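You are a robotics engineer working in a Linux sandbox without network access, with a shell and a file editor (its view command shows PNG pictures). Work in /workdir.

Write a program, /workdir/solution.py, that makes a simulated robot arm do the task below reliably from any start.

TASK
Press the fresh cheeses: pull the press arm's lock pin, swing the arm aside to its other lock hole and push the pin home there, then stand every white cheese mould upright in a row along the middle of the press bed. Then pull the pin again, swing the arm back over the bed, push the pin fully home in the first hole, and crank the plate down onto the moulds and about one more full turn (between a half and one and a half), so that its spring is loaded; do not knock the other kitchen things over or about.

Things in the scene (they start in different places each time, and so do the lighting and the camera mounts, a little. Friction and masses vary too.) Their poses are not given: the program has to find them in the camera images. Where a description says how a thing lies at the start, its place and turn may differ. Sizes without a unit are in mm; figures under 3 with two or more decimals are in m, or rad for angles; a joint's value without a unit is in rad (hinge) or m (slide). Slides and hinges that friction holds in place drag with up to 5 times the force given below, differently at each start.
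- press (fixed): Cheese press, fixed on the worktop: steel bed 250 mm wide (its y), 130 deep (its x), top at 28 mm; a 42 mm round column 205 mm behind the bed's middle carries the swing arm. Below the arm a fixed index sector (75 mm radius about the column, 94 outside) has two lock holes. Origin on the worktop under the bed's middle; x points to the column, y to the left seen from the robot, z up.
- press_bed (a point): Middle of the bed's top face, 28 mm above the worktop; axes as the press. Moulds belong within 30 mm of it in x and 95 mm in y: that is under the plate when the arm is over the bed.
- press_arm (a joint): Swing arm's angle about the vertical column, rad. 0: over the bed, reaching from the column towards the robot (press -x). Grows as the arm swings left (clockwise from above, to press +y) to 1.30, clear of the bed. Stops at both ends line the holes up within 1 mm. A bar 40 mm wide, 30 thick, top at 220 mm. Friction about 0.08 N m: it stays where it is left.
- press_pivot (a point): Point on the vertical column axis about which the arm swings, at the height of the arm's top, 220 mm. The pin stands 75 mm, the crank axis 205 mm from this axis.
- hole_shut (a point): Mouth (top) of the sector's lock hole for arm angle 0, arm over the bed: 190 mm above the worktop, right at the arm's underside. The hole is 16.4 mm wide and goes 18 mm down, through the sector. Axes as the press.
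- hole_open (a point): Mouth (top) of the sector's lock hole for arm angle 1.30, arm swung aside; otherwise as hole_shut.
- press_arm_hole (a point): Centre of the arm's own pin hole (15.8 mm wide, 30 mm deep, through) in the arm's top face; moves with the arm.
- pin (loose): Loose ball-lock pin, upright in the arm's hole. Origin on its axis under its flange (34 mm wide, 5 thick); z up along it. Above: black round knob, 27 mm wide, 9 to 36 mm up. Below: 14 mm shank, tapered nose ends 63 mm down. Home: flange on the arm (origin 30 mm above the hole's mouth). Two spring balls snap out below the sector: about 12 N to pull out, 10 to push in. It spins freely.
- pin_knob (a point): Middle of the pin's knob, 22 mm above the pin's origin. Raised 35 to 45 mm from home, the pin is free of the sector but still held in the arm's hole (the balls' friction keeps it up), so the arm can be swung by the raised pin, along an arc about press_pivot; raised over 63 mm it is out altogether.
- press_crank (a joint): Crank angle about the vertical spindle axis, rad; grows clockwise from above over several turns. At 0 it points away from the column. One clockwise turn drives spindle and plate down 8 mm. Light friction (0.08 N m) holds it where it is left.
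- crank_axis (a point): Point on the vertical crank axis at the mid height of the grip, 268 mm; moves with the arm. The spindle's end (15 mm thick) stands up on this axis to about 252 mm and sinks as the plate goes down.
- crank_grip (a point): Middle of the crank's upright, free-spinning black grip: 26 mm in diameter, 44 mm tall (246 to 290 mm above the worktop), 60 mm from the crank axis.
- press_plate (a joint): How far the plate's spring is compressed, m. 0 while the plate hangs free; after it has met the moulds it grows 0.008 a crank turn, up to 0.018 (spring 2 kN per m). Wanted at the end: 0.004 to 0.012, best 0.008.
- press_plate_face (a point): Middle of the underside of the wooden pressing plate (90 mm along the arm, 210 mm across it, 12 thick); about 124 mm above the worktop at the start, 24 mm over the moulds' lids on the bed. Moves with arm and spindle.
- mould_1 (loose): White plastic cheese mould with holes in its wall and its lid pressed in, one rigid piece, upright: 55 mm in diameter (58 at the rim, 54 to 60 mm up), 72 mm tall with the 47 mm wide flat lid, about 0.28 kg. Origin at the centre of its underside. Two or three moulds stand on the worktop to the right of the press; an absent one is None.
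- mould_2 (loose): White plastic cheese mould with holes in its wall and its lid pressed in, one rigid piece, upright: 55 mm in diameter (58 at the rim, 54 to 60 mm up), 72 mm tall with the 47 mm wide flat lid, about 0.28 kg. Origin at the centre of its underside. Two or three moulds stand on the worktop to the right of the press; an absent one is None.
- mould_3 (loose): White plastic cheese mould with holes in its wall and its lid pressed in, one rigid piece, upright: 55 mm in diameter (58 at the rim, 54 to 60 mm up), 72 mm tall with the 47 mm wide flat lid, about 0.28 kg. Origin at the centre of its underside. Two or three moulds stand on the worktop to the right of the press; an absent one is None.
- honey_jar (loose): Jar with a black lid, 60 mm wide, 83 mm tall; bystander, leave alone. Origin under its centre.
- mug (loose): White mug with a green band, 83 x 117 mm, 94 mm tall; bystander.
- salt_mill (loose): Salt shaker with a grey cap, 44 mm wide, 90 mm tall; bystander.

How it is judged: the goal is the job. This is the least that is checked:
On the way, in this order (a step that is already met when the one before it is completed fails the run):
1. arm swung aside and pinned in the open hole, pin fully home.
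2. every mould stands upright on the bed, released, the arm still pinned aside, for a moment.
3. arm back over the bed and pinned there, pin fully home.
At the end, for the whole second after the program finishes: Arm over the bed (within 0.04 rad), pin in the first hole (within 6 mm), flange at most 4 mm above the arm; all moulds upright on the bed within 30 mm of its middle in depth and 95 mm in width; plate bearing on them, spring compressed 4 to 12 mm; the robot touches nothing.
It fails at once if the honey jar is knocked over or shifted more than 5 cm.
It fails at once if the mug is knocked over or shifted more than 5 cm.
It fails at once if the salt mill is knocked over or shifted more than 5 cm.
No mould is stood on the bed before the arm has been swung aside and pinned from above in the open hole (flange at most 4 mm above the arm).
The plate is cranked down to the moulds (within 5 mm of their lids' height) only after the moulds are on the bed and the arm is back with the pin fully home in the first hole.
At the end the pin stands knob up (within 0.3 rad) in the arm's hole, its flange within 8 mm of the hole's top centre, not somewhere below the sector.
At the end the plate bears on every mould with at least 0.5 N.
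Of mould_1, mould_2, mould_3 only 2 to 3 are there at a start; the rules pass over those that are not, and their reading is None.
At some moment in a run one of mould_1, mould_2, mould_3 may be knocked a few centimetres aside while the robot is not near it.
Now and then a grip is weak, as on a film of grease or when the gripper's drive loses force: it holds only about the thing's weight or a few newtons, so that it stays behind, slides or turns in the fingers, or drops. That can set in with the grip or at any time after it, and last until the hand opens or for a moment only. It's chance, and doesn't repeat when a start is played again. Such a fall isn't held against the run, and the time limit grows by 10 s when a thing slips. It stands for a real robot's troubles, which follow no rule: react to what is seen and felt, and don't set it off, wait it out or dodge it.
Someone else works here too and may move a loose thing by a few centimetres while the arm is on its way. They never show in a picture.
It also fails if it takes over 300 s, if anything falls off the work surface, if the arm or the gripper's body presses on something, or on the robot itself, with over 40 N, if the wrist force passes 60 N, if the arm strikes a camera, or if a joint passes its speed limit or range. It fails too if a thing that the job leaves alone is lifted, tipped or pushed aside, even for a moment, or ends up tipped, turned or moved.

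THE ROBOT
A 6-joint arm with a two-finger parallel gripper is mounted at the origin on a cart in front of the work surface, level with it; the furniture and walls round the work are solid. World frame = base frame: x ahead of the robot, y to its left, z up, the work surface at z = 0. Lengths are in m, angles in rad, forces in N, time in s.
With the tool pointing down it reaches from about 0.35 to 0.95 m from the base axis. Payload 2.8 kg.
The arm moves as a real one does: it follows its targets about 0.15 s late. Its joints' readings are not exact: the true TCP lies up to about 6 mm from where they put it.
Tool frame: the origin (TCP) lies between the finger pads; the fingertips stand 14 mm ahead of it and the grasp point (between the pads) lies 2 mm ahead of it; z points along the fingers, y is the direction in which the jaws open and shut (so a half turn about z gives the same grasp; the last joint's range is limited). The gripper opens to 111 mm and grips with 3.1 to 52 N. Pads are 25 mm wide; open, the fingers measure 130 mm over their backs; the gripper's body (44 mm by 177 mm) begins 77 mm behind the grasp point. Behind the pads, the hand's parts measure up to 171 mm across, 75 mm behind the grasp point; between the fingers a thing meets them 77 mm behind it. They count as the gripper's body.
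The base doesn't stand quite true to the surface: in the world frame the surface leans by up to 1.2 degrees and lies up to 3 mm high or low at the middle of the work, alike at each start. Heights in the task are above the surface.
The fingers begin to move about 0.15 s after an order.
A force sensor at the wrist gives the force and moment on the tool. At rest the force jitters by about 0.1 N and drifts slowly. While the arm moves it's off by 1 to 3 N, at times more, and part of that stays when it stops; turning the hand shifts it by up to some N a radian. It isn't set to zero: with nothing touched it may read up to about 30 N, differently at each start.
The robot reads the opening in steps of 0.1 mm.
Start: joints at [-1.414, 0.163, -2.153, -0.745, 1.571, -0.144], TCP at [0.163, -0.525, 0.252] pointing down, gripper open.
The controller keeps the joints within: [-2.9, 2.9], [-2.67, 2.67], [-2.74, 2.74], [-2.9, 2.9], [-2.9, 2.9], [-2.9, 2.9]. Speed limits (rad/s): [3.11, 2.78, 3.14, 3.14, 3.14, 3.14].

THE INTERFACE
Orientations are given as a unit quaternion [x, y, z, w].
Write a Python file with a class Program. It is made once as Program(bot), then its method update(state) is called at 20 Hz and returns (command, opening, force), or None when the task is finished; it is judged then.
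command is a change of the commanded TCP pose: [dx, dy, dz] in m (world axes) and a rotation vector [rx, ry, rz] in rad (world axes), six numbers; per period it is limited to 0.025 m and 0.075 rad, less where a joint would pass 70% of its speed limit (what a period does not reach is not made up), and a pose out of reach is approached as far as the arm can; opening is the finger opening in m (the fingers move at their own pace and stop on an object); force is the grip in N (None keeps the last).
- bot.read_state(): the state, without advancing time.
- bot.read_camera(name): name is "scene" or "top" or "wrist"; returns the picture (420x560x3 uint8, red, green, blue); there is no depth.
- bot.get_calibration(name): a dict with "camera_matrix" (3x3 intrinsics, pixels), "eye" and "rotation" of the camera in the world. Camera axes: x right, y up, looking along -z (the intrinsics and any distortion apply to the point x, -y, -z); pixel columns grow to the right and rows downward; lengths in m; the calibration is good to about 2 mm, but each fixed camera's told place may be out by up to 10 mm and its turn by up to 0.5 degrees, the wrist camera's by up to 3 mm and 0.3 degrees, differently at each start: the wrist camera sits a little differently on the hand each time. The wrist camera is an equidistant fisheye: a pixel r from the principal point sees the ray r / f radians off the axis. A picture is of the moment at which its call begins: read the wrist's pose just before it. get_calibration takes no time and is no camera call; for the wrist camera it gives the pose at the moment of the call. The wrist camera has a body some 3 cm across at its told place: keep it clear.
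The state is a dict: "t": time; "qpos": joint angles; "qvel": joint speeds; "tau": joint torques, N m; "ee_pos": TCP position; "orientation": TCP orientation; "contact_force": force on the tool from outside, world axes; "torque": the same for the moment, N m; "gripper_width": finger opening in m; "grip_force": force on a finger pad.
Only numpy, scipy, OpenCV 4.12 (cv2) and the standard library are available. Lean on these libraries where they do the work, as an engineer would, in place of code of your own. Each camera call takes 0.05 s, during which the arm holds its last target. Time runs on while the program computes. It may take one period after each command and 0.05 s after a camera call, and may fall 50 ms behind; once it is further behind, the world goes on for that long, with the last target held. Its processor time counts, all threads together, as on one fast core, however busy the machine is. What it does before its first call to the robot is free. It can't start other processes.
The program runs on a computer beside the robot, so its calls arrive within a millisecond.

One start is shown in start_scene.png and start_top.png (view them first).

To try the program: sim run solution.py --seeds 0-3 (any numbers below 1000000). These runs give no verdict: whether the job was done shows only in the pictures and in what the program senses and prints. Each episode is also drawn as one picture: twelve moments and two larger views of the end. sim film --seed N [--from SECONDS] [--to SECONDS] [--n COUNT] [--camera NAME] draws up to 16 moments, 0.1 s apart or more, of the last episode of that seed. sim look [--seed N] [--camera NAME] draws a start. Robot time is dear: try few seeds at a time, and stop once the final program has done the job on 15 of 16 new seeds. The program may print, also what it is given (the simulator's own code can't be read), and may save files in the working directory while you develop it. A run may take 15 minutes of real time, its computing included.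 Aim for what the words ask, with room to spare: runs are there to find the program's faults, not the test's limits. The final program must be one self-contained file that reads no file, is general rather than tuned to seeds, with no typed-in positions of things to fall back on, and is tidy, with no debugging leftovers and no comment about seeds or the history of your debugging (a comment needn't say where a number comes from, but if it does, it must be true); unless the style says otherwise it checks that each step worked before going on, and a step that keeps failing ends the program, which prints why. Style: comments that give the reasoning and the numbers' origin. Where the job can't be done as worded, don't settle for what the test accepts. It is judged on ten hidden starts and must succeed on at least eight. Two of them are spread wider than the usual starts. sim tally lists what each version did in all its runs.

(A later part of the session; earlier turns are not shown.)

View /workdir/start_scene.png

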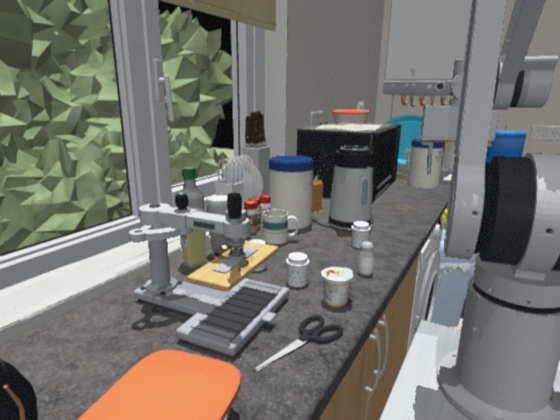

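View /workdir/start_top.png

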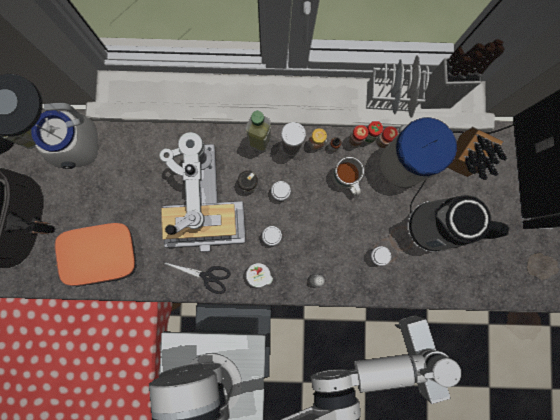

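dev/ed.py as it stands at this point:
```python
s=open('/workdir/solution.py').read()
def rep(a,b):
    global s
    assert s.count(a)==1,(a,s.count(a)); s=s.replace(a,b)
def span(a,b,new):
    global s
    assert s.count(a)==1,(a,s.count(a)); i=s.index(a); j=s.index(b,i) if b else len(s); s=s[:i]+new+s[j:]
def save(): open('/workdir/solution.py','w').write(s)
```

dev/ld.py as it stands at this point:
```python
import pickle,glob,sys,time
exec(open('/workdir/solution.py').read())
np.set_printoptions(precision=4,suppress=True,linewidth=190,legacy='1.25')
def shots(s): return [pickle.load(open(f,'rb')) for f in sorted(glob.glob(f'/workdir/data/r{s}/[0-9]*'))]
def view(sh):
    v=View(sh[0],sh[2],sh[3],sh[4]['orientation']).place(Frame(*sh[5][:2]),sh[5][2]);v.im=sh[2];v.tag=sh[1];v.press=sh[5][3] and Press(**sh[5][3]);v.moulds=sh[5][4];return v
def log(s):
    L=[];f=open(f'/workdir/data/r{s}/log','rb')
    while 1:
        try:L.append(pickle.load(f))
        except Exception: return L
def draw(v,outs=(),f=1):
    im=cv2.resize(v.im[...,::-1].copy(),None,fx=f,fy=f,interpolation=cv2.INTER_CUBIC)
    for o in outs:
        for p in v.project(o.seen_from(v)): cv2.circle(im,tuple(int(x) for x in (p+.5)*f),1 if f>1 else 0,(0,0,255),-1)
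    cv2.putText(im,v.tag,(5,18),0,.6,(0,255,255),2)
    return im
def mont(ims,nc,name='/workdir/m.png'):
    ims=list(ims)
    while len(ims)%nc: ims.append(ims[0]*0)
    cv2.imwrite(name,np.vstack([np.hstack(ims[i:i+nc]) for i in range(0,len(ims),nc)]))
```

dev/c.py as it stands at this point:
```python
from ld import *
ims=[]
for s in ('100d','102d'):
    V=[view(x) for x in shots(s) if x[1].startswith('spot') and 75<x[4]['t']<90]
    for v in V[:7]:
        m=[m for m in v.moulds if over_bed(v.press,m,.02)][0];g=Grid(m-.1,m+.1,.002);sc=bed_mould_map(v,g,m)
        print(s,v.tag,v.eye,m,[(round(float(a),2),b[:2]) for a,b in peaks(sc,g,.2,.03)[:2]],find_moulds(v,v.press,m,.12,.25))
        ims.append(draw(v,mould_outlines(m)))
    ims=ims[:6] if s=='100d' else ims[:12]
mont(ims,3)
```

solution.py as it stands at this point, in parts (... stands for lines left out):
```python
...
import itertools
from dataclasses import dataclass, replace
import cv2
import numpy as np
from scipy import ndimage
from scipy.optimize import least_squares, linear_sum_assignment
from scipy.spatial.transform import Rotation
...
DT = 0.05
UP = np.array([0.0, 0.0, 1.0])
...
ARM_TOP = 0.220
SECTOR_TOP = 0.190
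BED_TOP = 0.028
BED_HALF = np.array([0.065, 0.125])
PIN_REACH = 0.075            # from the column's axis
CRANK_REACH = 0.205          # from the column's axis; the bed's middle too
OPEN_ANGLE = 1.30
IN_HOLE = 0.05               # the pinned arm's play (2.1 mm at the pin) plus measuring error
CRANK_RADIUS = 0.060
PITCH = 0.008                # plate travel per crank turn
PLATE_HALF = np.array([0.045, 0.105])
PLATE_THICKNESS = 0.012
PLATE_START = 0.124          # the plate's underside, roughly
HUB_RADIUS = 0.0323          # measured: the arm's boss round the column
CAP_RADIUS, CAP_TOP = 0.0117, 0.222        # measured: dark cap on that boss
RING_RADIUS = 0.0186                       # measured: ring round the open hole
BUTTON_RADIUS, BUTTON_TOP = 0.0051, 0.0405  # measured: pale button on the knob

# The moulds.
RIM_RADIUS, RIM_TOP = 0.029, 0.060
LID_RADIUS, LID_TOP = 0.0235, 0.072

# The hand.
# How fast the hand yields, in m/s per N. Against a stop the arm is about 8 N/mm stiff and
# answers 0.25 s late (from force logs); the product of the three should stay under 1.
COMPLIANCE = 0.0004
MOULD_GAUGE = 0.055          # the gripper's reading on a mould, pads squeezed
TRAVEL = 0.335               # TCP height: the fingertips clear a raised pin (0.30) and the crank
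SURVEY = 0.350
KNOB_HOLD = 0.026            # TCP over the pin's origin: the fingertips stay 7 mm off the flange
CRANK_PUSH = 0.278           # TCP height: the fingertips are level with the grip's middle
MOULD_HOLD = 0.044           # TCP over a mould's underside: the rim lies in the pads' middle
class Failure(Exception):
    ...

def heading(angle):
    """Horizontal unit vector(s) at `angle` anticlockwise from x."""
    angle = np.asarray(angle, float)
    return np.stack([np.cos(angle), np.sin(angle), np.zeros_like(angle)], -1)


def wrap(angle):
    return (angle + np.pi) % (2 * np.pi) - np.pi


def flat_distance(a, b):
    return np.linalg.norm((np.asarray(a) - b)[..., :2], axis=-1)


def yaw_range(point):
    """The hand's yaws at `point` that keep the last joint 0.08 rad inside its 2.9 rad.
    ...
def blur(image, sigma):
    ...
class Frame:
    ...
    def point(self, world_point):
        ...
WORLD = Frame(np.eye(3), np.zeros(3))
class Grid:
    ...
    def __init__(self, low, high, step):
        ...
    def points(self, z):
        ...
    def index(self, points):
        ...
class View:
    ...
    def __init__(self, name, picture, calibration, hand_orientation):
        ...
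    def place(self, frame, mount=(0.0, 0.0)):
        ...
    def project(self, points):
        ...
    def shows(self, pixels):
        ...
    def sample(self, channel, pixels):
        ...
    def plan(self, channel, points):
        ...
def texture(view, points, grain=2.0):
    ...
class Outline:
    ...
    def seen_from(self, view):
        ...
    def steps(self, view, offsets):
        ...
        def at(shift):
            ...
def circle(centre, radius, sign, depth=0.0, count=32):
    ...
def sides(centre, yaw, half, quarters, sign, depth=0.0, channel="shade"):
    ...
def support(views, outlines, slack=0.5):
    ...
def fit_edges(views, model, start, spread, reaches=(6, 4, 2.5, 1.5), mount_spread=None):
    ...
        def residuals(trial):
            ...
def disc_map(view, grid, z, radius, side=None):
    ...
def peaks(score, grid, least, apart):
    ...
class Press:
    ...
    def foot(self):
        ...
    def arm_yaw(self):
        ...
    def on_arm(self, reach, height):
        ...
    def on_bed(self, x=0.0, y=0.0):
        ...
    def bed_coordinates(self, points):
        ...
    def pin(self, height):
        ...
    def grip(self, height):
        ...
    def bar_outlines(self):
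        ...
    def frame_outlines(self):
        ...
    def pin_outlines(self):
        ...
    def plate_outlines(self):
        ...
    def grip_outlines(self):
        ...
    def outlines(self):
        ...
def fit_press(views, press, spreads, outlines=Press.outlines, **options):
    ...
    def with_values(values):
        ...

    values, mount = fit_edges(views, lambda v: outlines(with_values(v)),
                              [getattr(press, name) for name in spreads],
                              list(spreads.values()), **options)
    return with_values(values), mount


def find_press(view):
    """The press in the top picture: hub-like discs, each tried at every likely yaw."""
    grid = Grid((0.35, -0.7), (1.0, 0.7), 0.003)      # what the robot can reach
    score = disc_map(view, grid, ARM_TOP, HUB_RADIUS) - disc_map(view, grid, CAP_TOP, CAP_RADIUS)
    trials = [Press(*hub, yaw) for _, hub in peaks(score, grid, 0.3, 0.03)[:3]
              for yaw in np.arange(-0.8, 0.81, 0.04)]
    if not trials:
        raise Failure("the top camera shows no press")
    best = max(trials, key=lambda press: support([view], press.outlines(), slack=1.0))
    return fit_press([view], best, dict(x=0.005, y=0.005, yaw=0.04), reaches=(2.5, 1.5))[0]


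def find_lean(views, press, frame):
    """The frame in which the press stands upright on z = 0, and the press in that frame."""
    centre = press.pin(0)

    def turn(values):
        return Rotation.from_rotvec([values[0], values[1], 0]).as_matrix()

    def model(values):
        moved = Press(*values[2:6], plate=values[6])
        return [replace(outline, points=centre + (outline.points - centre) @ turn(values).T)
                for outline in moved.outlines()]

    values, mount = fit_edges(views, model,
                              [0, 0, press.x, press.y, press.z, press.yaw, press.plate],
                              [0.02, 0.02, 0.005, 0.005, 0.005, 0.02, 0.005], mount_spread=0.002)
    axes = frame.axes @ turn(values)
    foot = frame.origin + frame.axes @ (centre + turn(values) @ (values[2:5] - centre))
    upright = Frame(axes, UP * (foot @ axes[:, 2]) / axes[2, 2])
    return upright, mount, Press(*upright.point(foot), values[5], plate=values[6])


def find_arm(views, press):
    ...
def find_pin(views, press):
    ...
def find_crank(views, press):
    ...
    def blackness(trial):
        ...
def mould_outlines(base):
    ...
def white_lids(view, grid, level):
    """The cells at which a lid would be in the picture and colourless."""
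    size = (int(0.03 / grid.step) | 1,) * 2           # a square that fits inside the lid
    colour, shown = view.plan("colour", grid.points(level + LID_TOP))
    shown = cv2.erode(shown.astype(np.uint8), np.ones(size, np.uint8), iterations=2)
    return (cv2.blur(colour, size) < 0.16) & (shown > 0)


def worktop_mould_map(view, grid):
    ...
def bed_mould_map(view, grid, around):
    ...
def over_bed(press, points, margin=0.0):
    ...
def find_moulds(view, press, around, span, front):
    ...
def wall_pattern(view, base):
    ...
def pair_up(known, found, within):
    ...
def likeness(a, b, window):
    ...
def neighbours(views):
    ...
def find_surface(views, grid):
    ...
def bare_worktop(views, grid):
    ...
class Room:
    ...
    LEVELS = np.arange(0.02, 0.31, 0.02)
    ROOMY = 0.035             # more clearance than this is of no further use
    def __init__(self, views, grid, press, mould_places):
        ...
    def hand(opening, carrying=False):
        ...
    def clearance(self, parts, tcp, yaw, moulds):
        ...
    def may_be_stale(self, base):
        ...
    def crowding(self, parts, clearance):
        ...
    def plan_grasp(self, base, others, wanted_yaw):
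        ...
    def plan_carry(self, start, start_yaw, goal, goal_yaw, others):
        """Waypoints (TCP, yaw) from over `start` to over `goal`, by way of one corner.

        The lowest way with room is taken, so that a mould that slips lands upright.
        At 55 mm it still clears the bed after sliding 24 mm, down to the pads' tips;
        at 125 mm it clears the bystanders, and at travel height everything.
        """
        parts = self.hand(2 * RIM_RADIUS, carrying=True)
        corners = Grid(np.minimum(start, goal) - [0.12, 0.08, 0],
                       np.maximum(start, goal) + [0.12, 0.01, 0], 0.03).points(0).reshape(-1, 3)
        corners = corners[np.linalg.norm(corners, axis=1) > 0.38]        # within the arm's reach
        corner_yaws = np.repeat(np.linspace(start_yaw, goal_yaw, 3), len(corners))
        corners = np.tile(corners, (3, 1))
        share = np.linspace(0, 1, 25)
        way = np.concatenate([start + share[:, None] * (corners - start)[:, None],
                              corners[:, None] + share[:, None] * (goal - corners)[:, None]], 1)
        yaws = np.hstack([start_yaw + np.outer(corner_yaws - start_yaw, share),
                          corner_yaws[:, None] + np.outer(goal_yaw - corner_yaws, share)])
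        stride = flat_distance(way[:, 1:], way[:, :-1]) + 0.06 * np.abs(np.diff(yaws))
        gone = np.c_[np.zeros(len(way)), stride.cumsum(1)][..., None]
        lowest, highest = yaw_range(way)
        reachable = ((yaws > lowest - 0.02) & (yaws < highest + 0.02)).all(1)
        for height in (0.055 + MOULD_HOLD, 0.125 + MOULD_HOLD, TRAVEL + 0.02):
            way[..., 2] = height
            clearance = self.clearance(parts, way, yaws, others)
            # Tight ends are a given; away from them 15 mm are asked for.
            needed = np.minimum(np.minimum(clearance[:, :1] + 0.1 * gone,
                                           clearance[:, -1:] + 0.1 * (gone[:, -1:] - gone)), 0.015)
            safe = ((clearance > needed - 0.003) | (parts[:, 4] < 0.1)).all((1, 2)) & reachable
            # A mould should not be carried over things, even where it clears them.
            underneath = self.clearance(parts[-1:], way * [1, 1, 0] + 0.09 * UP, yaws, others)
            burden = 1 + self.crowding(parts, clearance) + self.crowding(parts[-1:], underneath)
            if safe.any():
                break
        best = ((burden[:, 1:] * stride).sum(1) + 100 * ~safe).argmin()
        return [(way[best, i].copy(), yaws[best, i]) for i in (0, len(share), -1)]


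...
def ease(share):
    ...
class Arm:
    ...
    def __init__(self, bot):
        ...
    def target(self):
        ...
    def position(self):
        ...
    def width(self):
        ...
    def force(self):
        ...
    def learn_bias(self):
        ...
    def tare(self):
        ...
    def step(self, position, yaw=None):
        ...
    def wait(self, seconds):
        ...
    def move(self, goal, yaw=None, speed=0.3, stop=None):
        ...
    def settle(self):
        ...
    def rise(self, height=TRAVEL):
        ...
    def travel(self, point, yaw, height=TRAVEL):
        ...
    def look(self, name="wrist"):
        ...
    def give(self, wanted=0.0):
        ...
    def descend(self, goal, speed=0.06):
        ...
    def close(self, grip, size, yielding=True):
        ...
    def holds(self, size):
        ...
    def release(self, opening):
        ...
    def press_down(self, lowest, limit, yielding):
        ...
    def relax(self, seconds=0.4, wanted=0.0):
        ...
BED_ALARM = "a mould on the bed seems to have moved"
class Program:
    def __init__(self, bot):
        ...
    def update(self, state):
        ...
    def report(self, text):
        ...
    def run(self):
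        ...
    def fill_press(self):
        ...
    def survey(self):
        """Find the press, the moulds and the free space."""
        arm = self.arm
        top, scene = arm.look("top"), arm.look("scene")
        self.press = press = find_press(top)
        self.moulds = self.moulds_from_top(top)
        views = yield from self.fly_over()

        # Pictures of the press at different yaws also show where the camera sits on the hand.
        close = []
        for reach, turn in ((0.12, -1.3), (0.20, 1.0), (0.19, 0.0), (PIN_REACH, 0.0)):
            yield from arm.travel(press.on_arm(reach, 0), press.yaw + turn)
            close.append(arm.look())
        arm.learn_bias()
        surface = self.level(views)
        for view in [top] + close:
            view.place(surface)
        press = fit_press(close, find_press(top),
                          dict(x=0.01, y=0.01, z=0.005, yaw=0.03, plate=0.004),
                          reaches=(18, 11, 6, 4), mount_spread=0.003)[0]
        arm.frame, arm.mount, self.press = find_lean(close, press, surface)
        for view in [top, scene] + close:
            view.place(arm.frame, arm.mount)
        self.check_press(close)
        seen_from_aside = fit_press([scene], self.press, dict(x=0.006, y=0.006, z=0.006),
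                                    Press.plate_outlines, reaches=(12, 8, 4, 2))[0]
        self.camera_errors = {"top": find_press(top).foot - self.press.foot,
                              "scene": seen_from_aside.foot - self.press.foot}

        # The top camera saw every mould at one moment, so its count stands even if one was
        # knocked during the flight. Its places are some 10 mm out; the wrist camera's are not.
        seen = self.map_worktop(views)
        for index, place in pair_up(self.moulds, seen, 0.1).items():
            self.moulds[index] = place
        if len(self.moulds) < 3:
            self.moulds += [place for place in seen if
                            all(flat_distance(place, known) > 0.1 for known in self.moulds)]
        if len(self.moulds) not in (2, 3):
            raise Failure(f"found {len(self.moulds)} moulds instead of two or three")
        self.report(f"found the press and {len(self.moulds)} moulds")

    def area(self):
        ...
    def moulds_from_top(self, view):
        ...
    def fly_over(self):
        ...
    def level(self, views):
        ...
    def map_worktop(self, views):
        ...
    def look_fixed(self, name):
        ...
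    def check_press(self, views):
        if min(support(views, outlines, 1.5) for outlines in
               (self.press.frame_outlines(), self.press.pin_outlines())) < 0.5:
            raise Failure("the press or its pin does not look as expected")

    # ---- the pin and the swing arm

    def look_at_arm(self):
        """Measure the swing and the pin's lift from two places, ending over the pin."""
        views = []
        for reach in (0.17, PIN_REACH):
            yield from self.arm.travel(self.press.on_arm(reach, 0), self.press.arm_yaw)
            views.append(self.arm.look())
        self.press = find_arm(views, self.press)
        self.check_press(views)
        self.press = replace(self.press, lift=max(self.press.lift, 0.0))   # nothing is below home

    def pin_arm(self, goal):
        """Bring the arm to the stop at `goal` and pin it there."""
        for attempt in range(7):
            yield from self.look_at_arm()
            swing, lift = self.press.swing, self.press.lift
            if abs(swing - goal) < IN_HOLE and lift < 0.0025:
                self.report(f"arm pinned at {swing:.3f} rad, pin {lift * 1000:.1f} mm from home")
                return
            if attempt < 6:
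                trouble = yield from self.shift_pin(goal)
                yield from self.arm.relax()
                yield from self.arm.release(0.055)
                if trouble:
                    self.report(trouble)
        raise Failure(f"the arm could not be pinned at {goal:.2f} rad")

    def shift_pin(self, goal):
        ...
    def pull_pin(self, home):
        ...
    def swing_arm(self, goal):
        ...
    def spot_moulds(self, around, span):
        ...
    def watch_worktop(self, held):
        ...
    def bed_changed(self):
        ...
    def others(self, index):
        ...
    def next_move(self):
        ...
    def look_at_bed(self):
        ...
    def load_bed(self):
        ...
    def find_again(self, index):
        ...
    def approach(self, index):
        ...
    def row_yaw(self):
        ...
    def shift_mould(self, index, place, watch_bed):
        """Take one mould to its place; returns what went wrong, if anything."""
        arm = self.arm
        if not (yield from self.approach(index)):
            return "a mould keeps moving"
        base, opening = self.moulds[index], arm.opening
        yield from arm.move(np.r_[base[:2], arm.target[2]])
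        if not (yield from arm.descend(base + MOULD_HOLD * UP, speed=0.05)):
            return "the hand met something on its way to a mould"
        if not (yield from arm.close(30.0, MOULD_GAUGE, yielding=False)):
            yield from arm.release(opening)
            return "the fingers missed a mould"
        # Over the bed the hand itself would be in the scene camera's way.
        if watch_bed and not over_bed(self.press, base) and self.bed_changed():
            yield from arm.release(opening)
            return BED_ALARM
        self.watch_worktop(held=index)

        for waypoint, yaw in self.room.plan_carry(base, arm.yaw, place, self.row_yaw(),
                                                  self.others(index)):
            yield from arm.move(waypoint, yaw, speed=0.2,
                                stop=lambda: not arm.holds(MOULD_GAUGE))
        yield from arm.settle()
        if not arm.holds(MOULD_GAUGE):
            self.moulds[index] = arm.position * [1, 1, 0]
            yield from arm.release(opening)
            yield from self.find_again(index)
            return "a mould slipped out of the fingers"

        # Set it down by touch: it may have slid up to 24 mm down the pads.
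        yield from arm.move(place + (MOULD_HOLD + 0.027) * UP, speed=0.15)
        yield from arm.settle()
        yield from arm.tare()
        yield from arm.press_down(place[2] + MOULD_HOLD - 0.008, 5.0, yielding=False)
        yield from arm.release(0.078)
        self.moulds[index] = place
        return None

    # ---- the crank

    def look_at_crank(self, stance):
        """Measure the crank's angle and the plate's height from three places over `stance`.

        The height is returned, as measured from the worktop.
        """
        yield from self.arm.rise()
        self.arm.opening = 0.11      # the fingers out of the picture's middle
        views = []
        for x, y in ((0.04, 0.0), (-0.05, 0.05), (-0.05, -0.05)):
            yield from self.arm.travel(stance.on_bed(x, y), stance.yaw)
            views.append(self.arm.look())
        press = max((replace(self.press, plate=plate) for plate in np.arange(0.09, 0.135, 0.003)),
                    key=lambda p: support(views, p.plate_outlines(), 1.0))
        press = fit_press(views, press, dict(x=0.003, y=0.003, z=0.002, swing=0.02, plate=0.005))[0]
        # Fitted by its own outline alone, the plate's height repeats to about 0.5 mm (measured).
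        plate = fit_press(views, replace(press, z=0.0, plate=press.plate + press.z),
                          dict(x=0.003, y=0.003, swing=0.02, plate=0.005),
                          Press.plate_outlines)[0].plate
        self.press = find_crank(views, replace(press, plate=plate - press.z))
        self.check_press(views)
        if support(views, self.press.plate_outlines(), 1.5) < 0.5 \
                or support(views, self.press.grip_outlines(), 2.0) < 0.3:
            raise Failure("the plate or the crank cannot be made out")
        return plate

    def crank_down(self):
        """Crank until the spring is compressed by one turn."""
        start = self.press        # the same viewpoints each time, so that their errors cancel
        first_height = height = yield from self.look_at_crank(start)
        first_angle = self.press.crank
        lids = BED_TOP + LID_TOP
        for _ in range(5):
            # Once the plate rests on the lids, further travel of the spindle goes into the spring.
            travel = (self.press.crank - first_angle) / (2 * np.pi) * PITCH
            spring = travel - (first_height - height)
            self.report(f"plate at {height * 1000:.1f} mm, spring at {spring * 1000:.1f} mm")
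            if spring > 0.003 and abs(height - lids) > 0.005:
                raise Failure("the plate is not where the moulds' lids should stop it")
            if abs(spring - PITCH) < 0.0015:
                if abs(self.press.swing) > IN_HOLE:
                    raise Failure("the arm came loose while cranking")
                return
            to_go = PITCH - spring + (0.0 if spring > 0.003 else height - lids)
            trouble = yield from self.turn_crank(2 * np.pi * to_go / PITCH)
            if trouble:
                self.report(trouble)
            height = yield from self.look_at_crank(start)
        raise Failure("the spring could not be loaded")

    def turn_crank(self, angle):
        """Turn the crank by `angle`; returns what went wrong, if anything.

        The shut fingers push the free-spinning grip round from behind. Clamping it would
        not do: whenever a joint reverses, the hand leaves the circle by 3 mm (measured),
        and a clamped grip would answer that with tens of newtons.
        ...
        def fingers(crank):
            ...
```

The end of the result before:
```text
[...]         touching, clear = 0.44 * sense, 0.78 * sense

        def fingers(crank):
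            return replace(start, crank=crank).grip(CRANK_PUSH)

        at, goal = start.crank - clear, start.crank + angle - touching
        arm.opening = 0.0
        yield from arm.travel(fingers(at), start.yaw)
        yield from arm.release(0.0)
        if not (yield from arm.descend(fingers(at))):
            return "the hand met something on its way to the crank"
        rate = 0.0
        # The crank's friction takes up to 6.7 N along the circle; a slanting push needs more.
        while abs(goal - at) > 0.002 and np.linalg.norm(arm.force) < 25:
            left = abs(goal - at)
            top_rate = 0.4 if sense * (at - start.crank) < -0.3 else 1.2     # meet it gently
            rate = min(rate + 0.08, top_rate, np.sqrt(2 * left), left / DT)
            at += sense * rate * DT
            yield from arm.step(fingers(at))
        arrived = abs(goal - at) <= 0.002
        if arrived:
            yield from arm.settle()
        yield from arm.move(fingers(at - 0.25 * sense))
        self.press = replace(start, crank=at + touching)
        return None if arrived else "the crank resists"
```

```bash
cd /workdir; cat > dev/e8.py <<'E'
from ed import *
rep('''def wrap(angle):
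    return (angle + np.pi) % (2 * np.pi) - np.pi


''','')
rep('''def find_press(view):''','''def hub_map(view, grid):
    """How like the top of the column, a bright boss with a dark cap, each cell looks."""
    return disc_map(view, grid, ARM_TOP, HUB_RADIUS) - disc_map(view, grid, CAP_TOP, CAP_RADIUS)


def find_press(view):''')
rep('''    score = disc_map(view, grid, ARM_TOP, HUB_RADIUS) - disc_map(view, grid, CAP_TOP, CAP_RADIUS)
    trials = [Press(*hub, yaw) for _, hub in peaks(score, grid, 0.3, 0.03)[:3]''','''    trials = [Press(*hub, yaw) for _, hub in peaks(hub_map(view, grid), grid, 0.3, 0.03)[:3]''')
rep('''def find_lean(''','''def refine_press(views, rough):
    """The press in the wrist pictures, the last of which looks straight down on the column."""
    # The top camera may be 10 mm and 0.5 degrees (11 mm) out, too far for the edge search.
    grid = Grid(rough.foot - 0.075, rough.foot + 0.075, 0.0015)
    hub = peaks(hub_map(views[-1], grid), grid, -np.inf, 0.03)[0][1]
    return fit_press(views, replace(rough, x=hub[0], y=hub[1]),
                     dict(x=0.005, y=0.005, z=0.005, yaw=0.03, plate=0.004),
                     reaches=(11, 6, 4), mount_spread=0.003)[0]


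def find_lean(''')
span('        press = fit_press(close, find_press(top),','        for view in [top, scene]','''        arm.frame, arm.mount, self.press = find_lean(close, refine_press(close, find_press(top)),
                                                     surface)
''')
rep('''        # knocked during the flight. Its places are some 10 mm out; the wrist camera's are not.
''','''        # knocked during the flight. The wrist camera's places are the better ones.
        top.eye = top.eye - self.camera_errors["top"]
        self.moulds = self.moulds_from_top(top)
''')
rep('''            yield from arm.release(opening)
            yield from self.find_again(index)''','''            yield from arm.release(0.066)     # no wider: the way was planned for shut fingers
            yield from self.find_again(index)''')
rep("(parts[:, 4] < 0.1)).all((1, 2)) & reachable","(parts[:, 4] < 0.1)).all((1, 2))")
rep("            if safe.any():","            if (safe & reachable).any():")
rep("+ 100 * ~safe).argmin()","+ 100 * ~safe + 1000 * ~reachable).argmin()")
rep("self.press.grip_outlines(), 2.0) < 0.3","self.press.grip_outlines(), 2.0) < 0.5")
rep("# The hand.\n# How fast the hand yields,","# The hand. COMPLIANCE is how fast it yields,")
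rep("""# The hand. COMPLIANCE is how fast it yields, in m/s per N. Against a stop the arm is about 8 N/mm stiff and
# answers 0.25 s late (from force logs); the product of the three should stay under 1.
""","""# The hand. COMPLIANCE is how fast it yields, in m/s per N. Against a stop the arm is about
# 8 N/mm stiff and answers 0.25 s late (measured); the product of the three should stay under 1.
""")
save()
E
python3 dev/e8.py; cat > dev/c.py <<'E'
from ld import *
for s in (6,23,24,100,101,102):
    S=shots(s);V=[view(x) for x in S];W=[v for v,x in zip(V,S) if x[0]=='wrist' and v.tag.startswith(('fly','survey')) and x[4]['t']<31];views,close=W[:-4],W[-4:];top=V[0]
    p=find_press(top);y=p.on_bed()[1];sur=find_surface(views,Grid((.2,y-.85),(.8,y),.003))
    for v in W+[top]:v.place(sur)
    r=find_press(top);o=[]
    for d in ((0,0),(.022,0),(-.016,.016),(0,-.022)):
        F,m,q=find_lean(close,refine_press(close,replace(r,x=r.x+d[0],y=r.y+d[1],yaw=r.yaw+d[0])),sur);o.append([q.x,q.y,q.yaw,*F.axes[:2,2],*m])
    print(s,np.array(o[0]),'spread',np.ptp(o,axis=0))
    M=V[-1].moulds;M0=[v for v in V if v.tag.startswith('look_at_arm')][0].moulds
    col=[float(v.sample('colour',v.project(b[None]+LID_TOP*UP))[0]) for v in views+[top] for b in M0 if v.shows(v.project(b+LID_TOP*UP))]
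    C=[v for v in V if v.tag.startswith('look_at_crank')][:3];L=log(s);pc=Press(**[l for l in L if 'turn_crank' in l['w']][0]['press'])
    print('   lid colour',np.percentile(col,[50,80]),'grip support',round(pc.crank,2),support(C,pc.grip_outlines(),2.),support(C,pc.plate_outlines(),1.5))
d=pickle.load(open('data/p0_0.pkl','rb'));c=d['top'][1];o=[]
for s in range(36):
    v=View('top',cv2.imread(f'data/top/{s}.png')[...,::-1],c,[0,0,0,1]);g=Grid((0.28, -.7), (0.8, -.05), 0.0025)
    cm=cv2.blur(v.plan('colour',g.points(LID_TOP))[0],(13,13));o.append(max(cm[tuple(np.rint(g.index(b)).astype(int))] for a,b in peaks(worktop_mould_map(v,g),g,.85,.03)))
print(np.sort(o)[-8:])
E
python3 dev/c.py; awk 'length>100{print FNR": "length}' solution.py
```

```text
6 [ 0.7041  0.0125 -0.0397  0.0253 -0.001   0.0002 -0.0014] spread [0. 0. 0. 0. 0. 0. 0.]
   lid colour [0.0147 0.0232] grip support 0.69 0.96746963 0.88279754
23 [ 0.7083  0.0213 -0.1204  0.0258  0.0004  0.0007 -0.0013] spread [0. 0. 0. 0. 0. 0. 0.]
   lid colour [0.0698 0.1026] grip support 0.88 0.85073435 0.8528802
24 [ 0.6977  0.0265 -0.0013  0.0177 -0.0053 -0.0016  0.0007] spread [0. 0. 0. 0. 0. 0. 0.]
   lid colour [0.0164 0.0223] grip support 0.99 0.9315989 0.87634295
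100 [ 0.712   0.0135 -0.1418  0.0296 -0.0022  0.0011 -0.001 ] spread [0. 0. 0. 0. 0. 0. 0.]
   lid colour [0.0325 0.0834] grip support 0.74 0.95018274 0.8821583
101 [ 0.7179  0.0274  0.0277  0.0279 -0.0004  0.0008 -0.0012] spread [0. 0. 0. 0. 0. 0. 0.]
   lid colour [0.0133 0.0192] grip support 1.88 0.9229118 0.8538971
102 [ 0.6914  0.0274 -0.0639  0.019   0.0029 -0.0011 -0.001 ] spread [0. 0. 0. 0. 0. 0. 0.]
   lid colour [0.0206 0.0555] grip support 2.0 0.93549985 0.8371765
[0.062  0.067  0.0683 0.0742 0.0801 0.094  0.1214 0.1381]
```

```bash
cd /workdir; python3 - <<'E'
import sys;sys.path.insert(0,'dev')
from ed import *
rep("    return (cv2.blur(colour, size) < 0.16) & (shown > 0)","    # Warm light tints a lid by up to 0.14 (measured); twice that is allowed.\n    return (cv2.blur(colour, size) < 0.28) & (shown > 0)")
save()
E
cat > dev/c.py <<'E'
from ld import *
d=pickle.load(open('data/p0_0.pkl','rb'));c=d['top'][1];o=[];T=[]
for s in range(36):
    v=View('top',cv2.imread(f'data/top/{s}.png')[...,::-1],c,[0,0,0,1]);g=Grid((0.2, -.85), (0.88, -.03), 0.0025)
    P=[(round(float(a),2),*b[:2].round(2)) for a,b in peaks(worktop_mould_map(v,g),g,.5,.03)];o+=[p for p in P if p[0]<.9];T+=[p[0] for p in P if p[0]>=.9]
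print(sorted(o)[-6:],min(T),len(T))
E
python3 dev/c.py; python3 dev/det.py 6 24 100 102 2>&1| grep -v -e support -e scene
```

```text
[(0.7, 0.25, -0.78), (0.7, 0.25, -0.65), (0.7, 0.83, -0.54), (0.7, 0.83, -0.53), (0.7, 0.84, -0.55), (0.71, 0.26, -0.78)] 0.93 87
6 true w [(0.89, 60, 0.66, -0.15), (0.89, 97, 0.32, -0.28)] b [0.63, 0.67, 0.67] 
   false w [(0.65, 98, 0.24, -0.32), (0.76, 99, 0.21, -0.37)] b []
24 true w [(0.87, 86, 0.65, -0.21), (0.87, 108, 0.51, -0.23)] b [0.61, 0.61, 0.62, 0.65, 0.65, 0.65] 
   false w [(0.61, 125, 0.35, -0.43), (0.74, 129, 0.26, -0.57)] b []
100 true w [(0.84, 59, 0.48, -0.23), (0.85, 91, 0.56, -0.36)] b [0.73, 0.73, 0.74, 0.75] 
   false w [(0.51, 76, 0.63, 0.0), (0.52, 91, 0.54, -0.47)] b []
102 true w [(0.85, 92, 0.43, -0.33), (0.86, 93, 0.43, -0.33)] b [0.71, 0.71, 0.78, 0.83, 0.85, 0.86, 0.87] 
   false w [(0.61, 62, 0.38, -0.26), (0.77, 111, 0.2, -0.43)] b []
```

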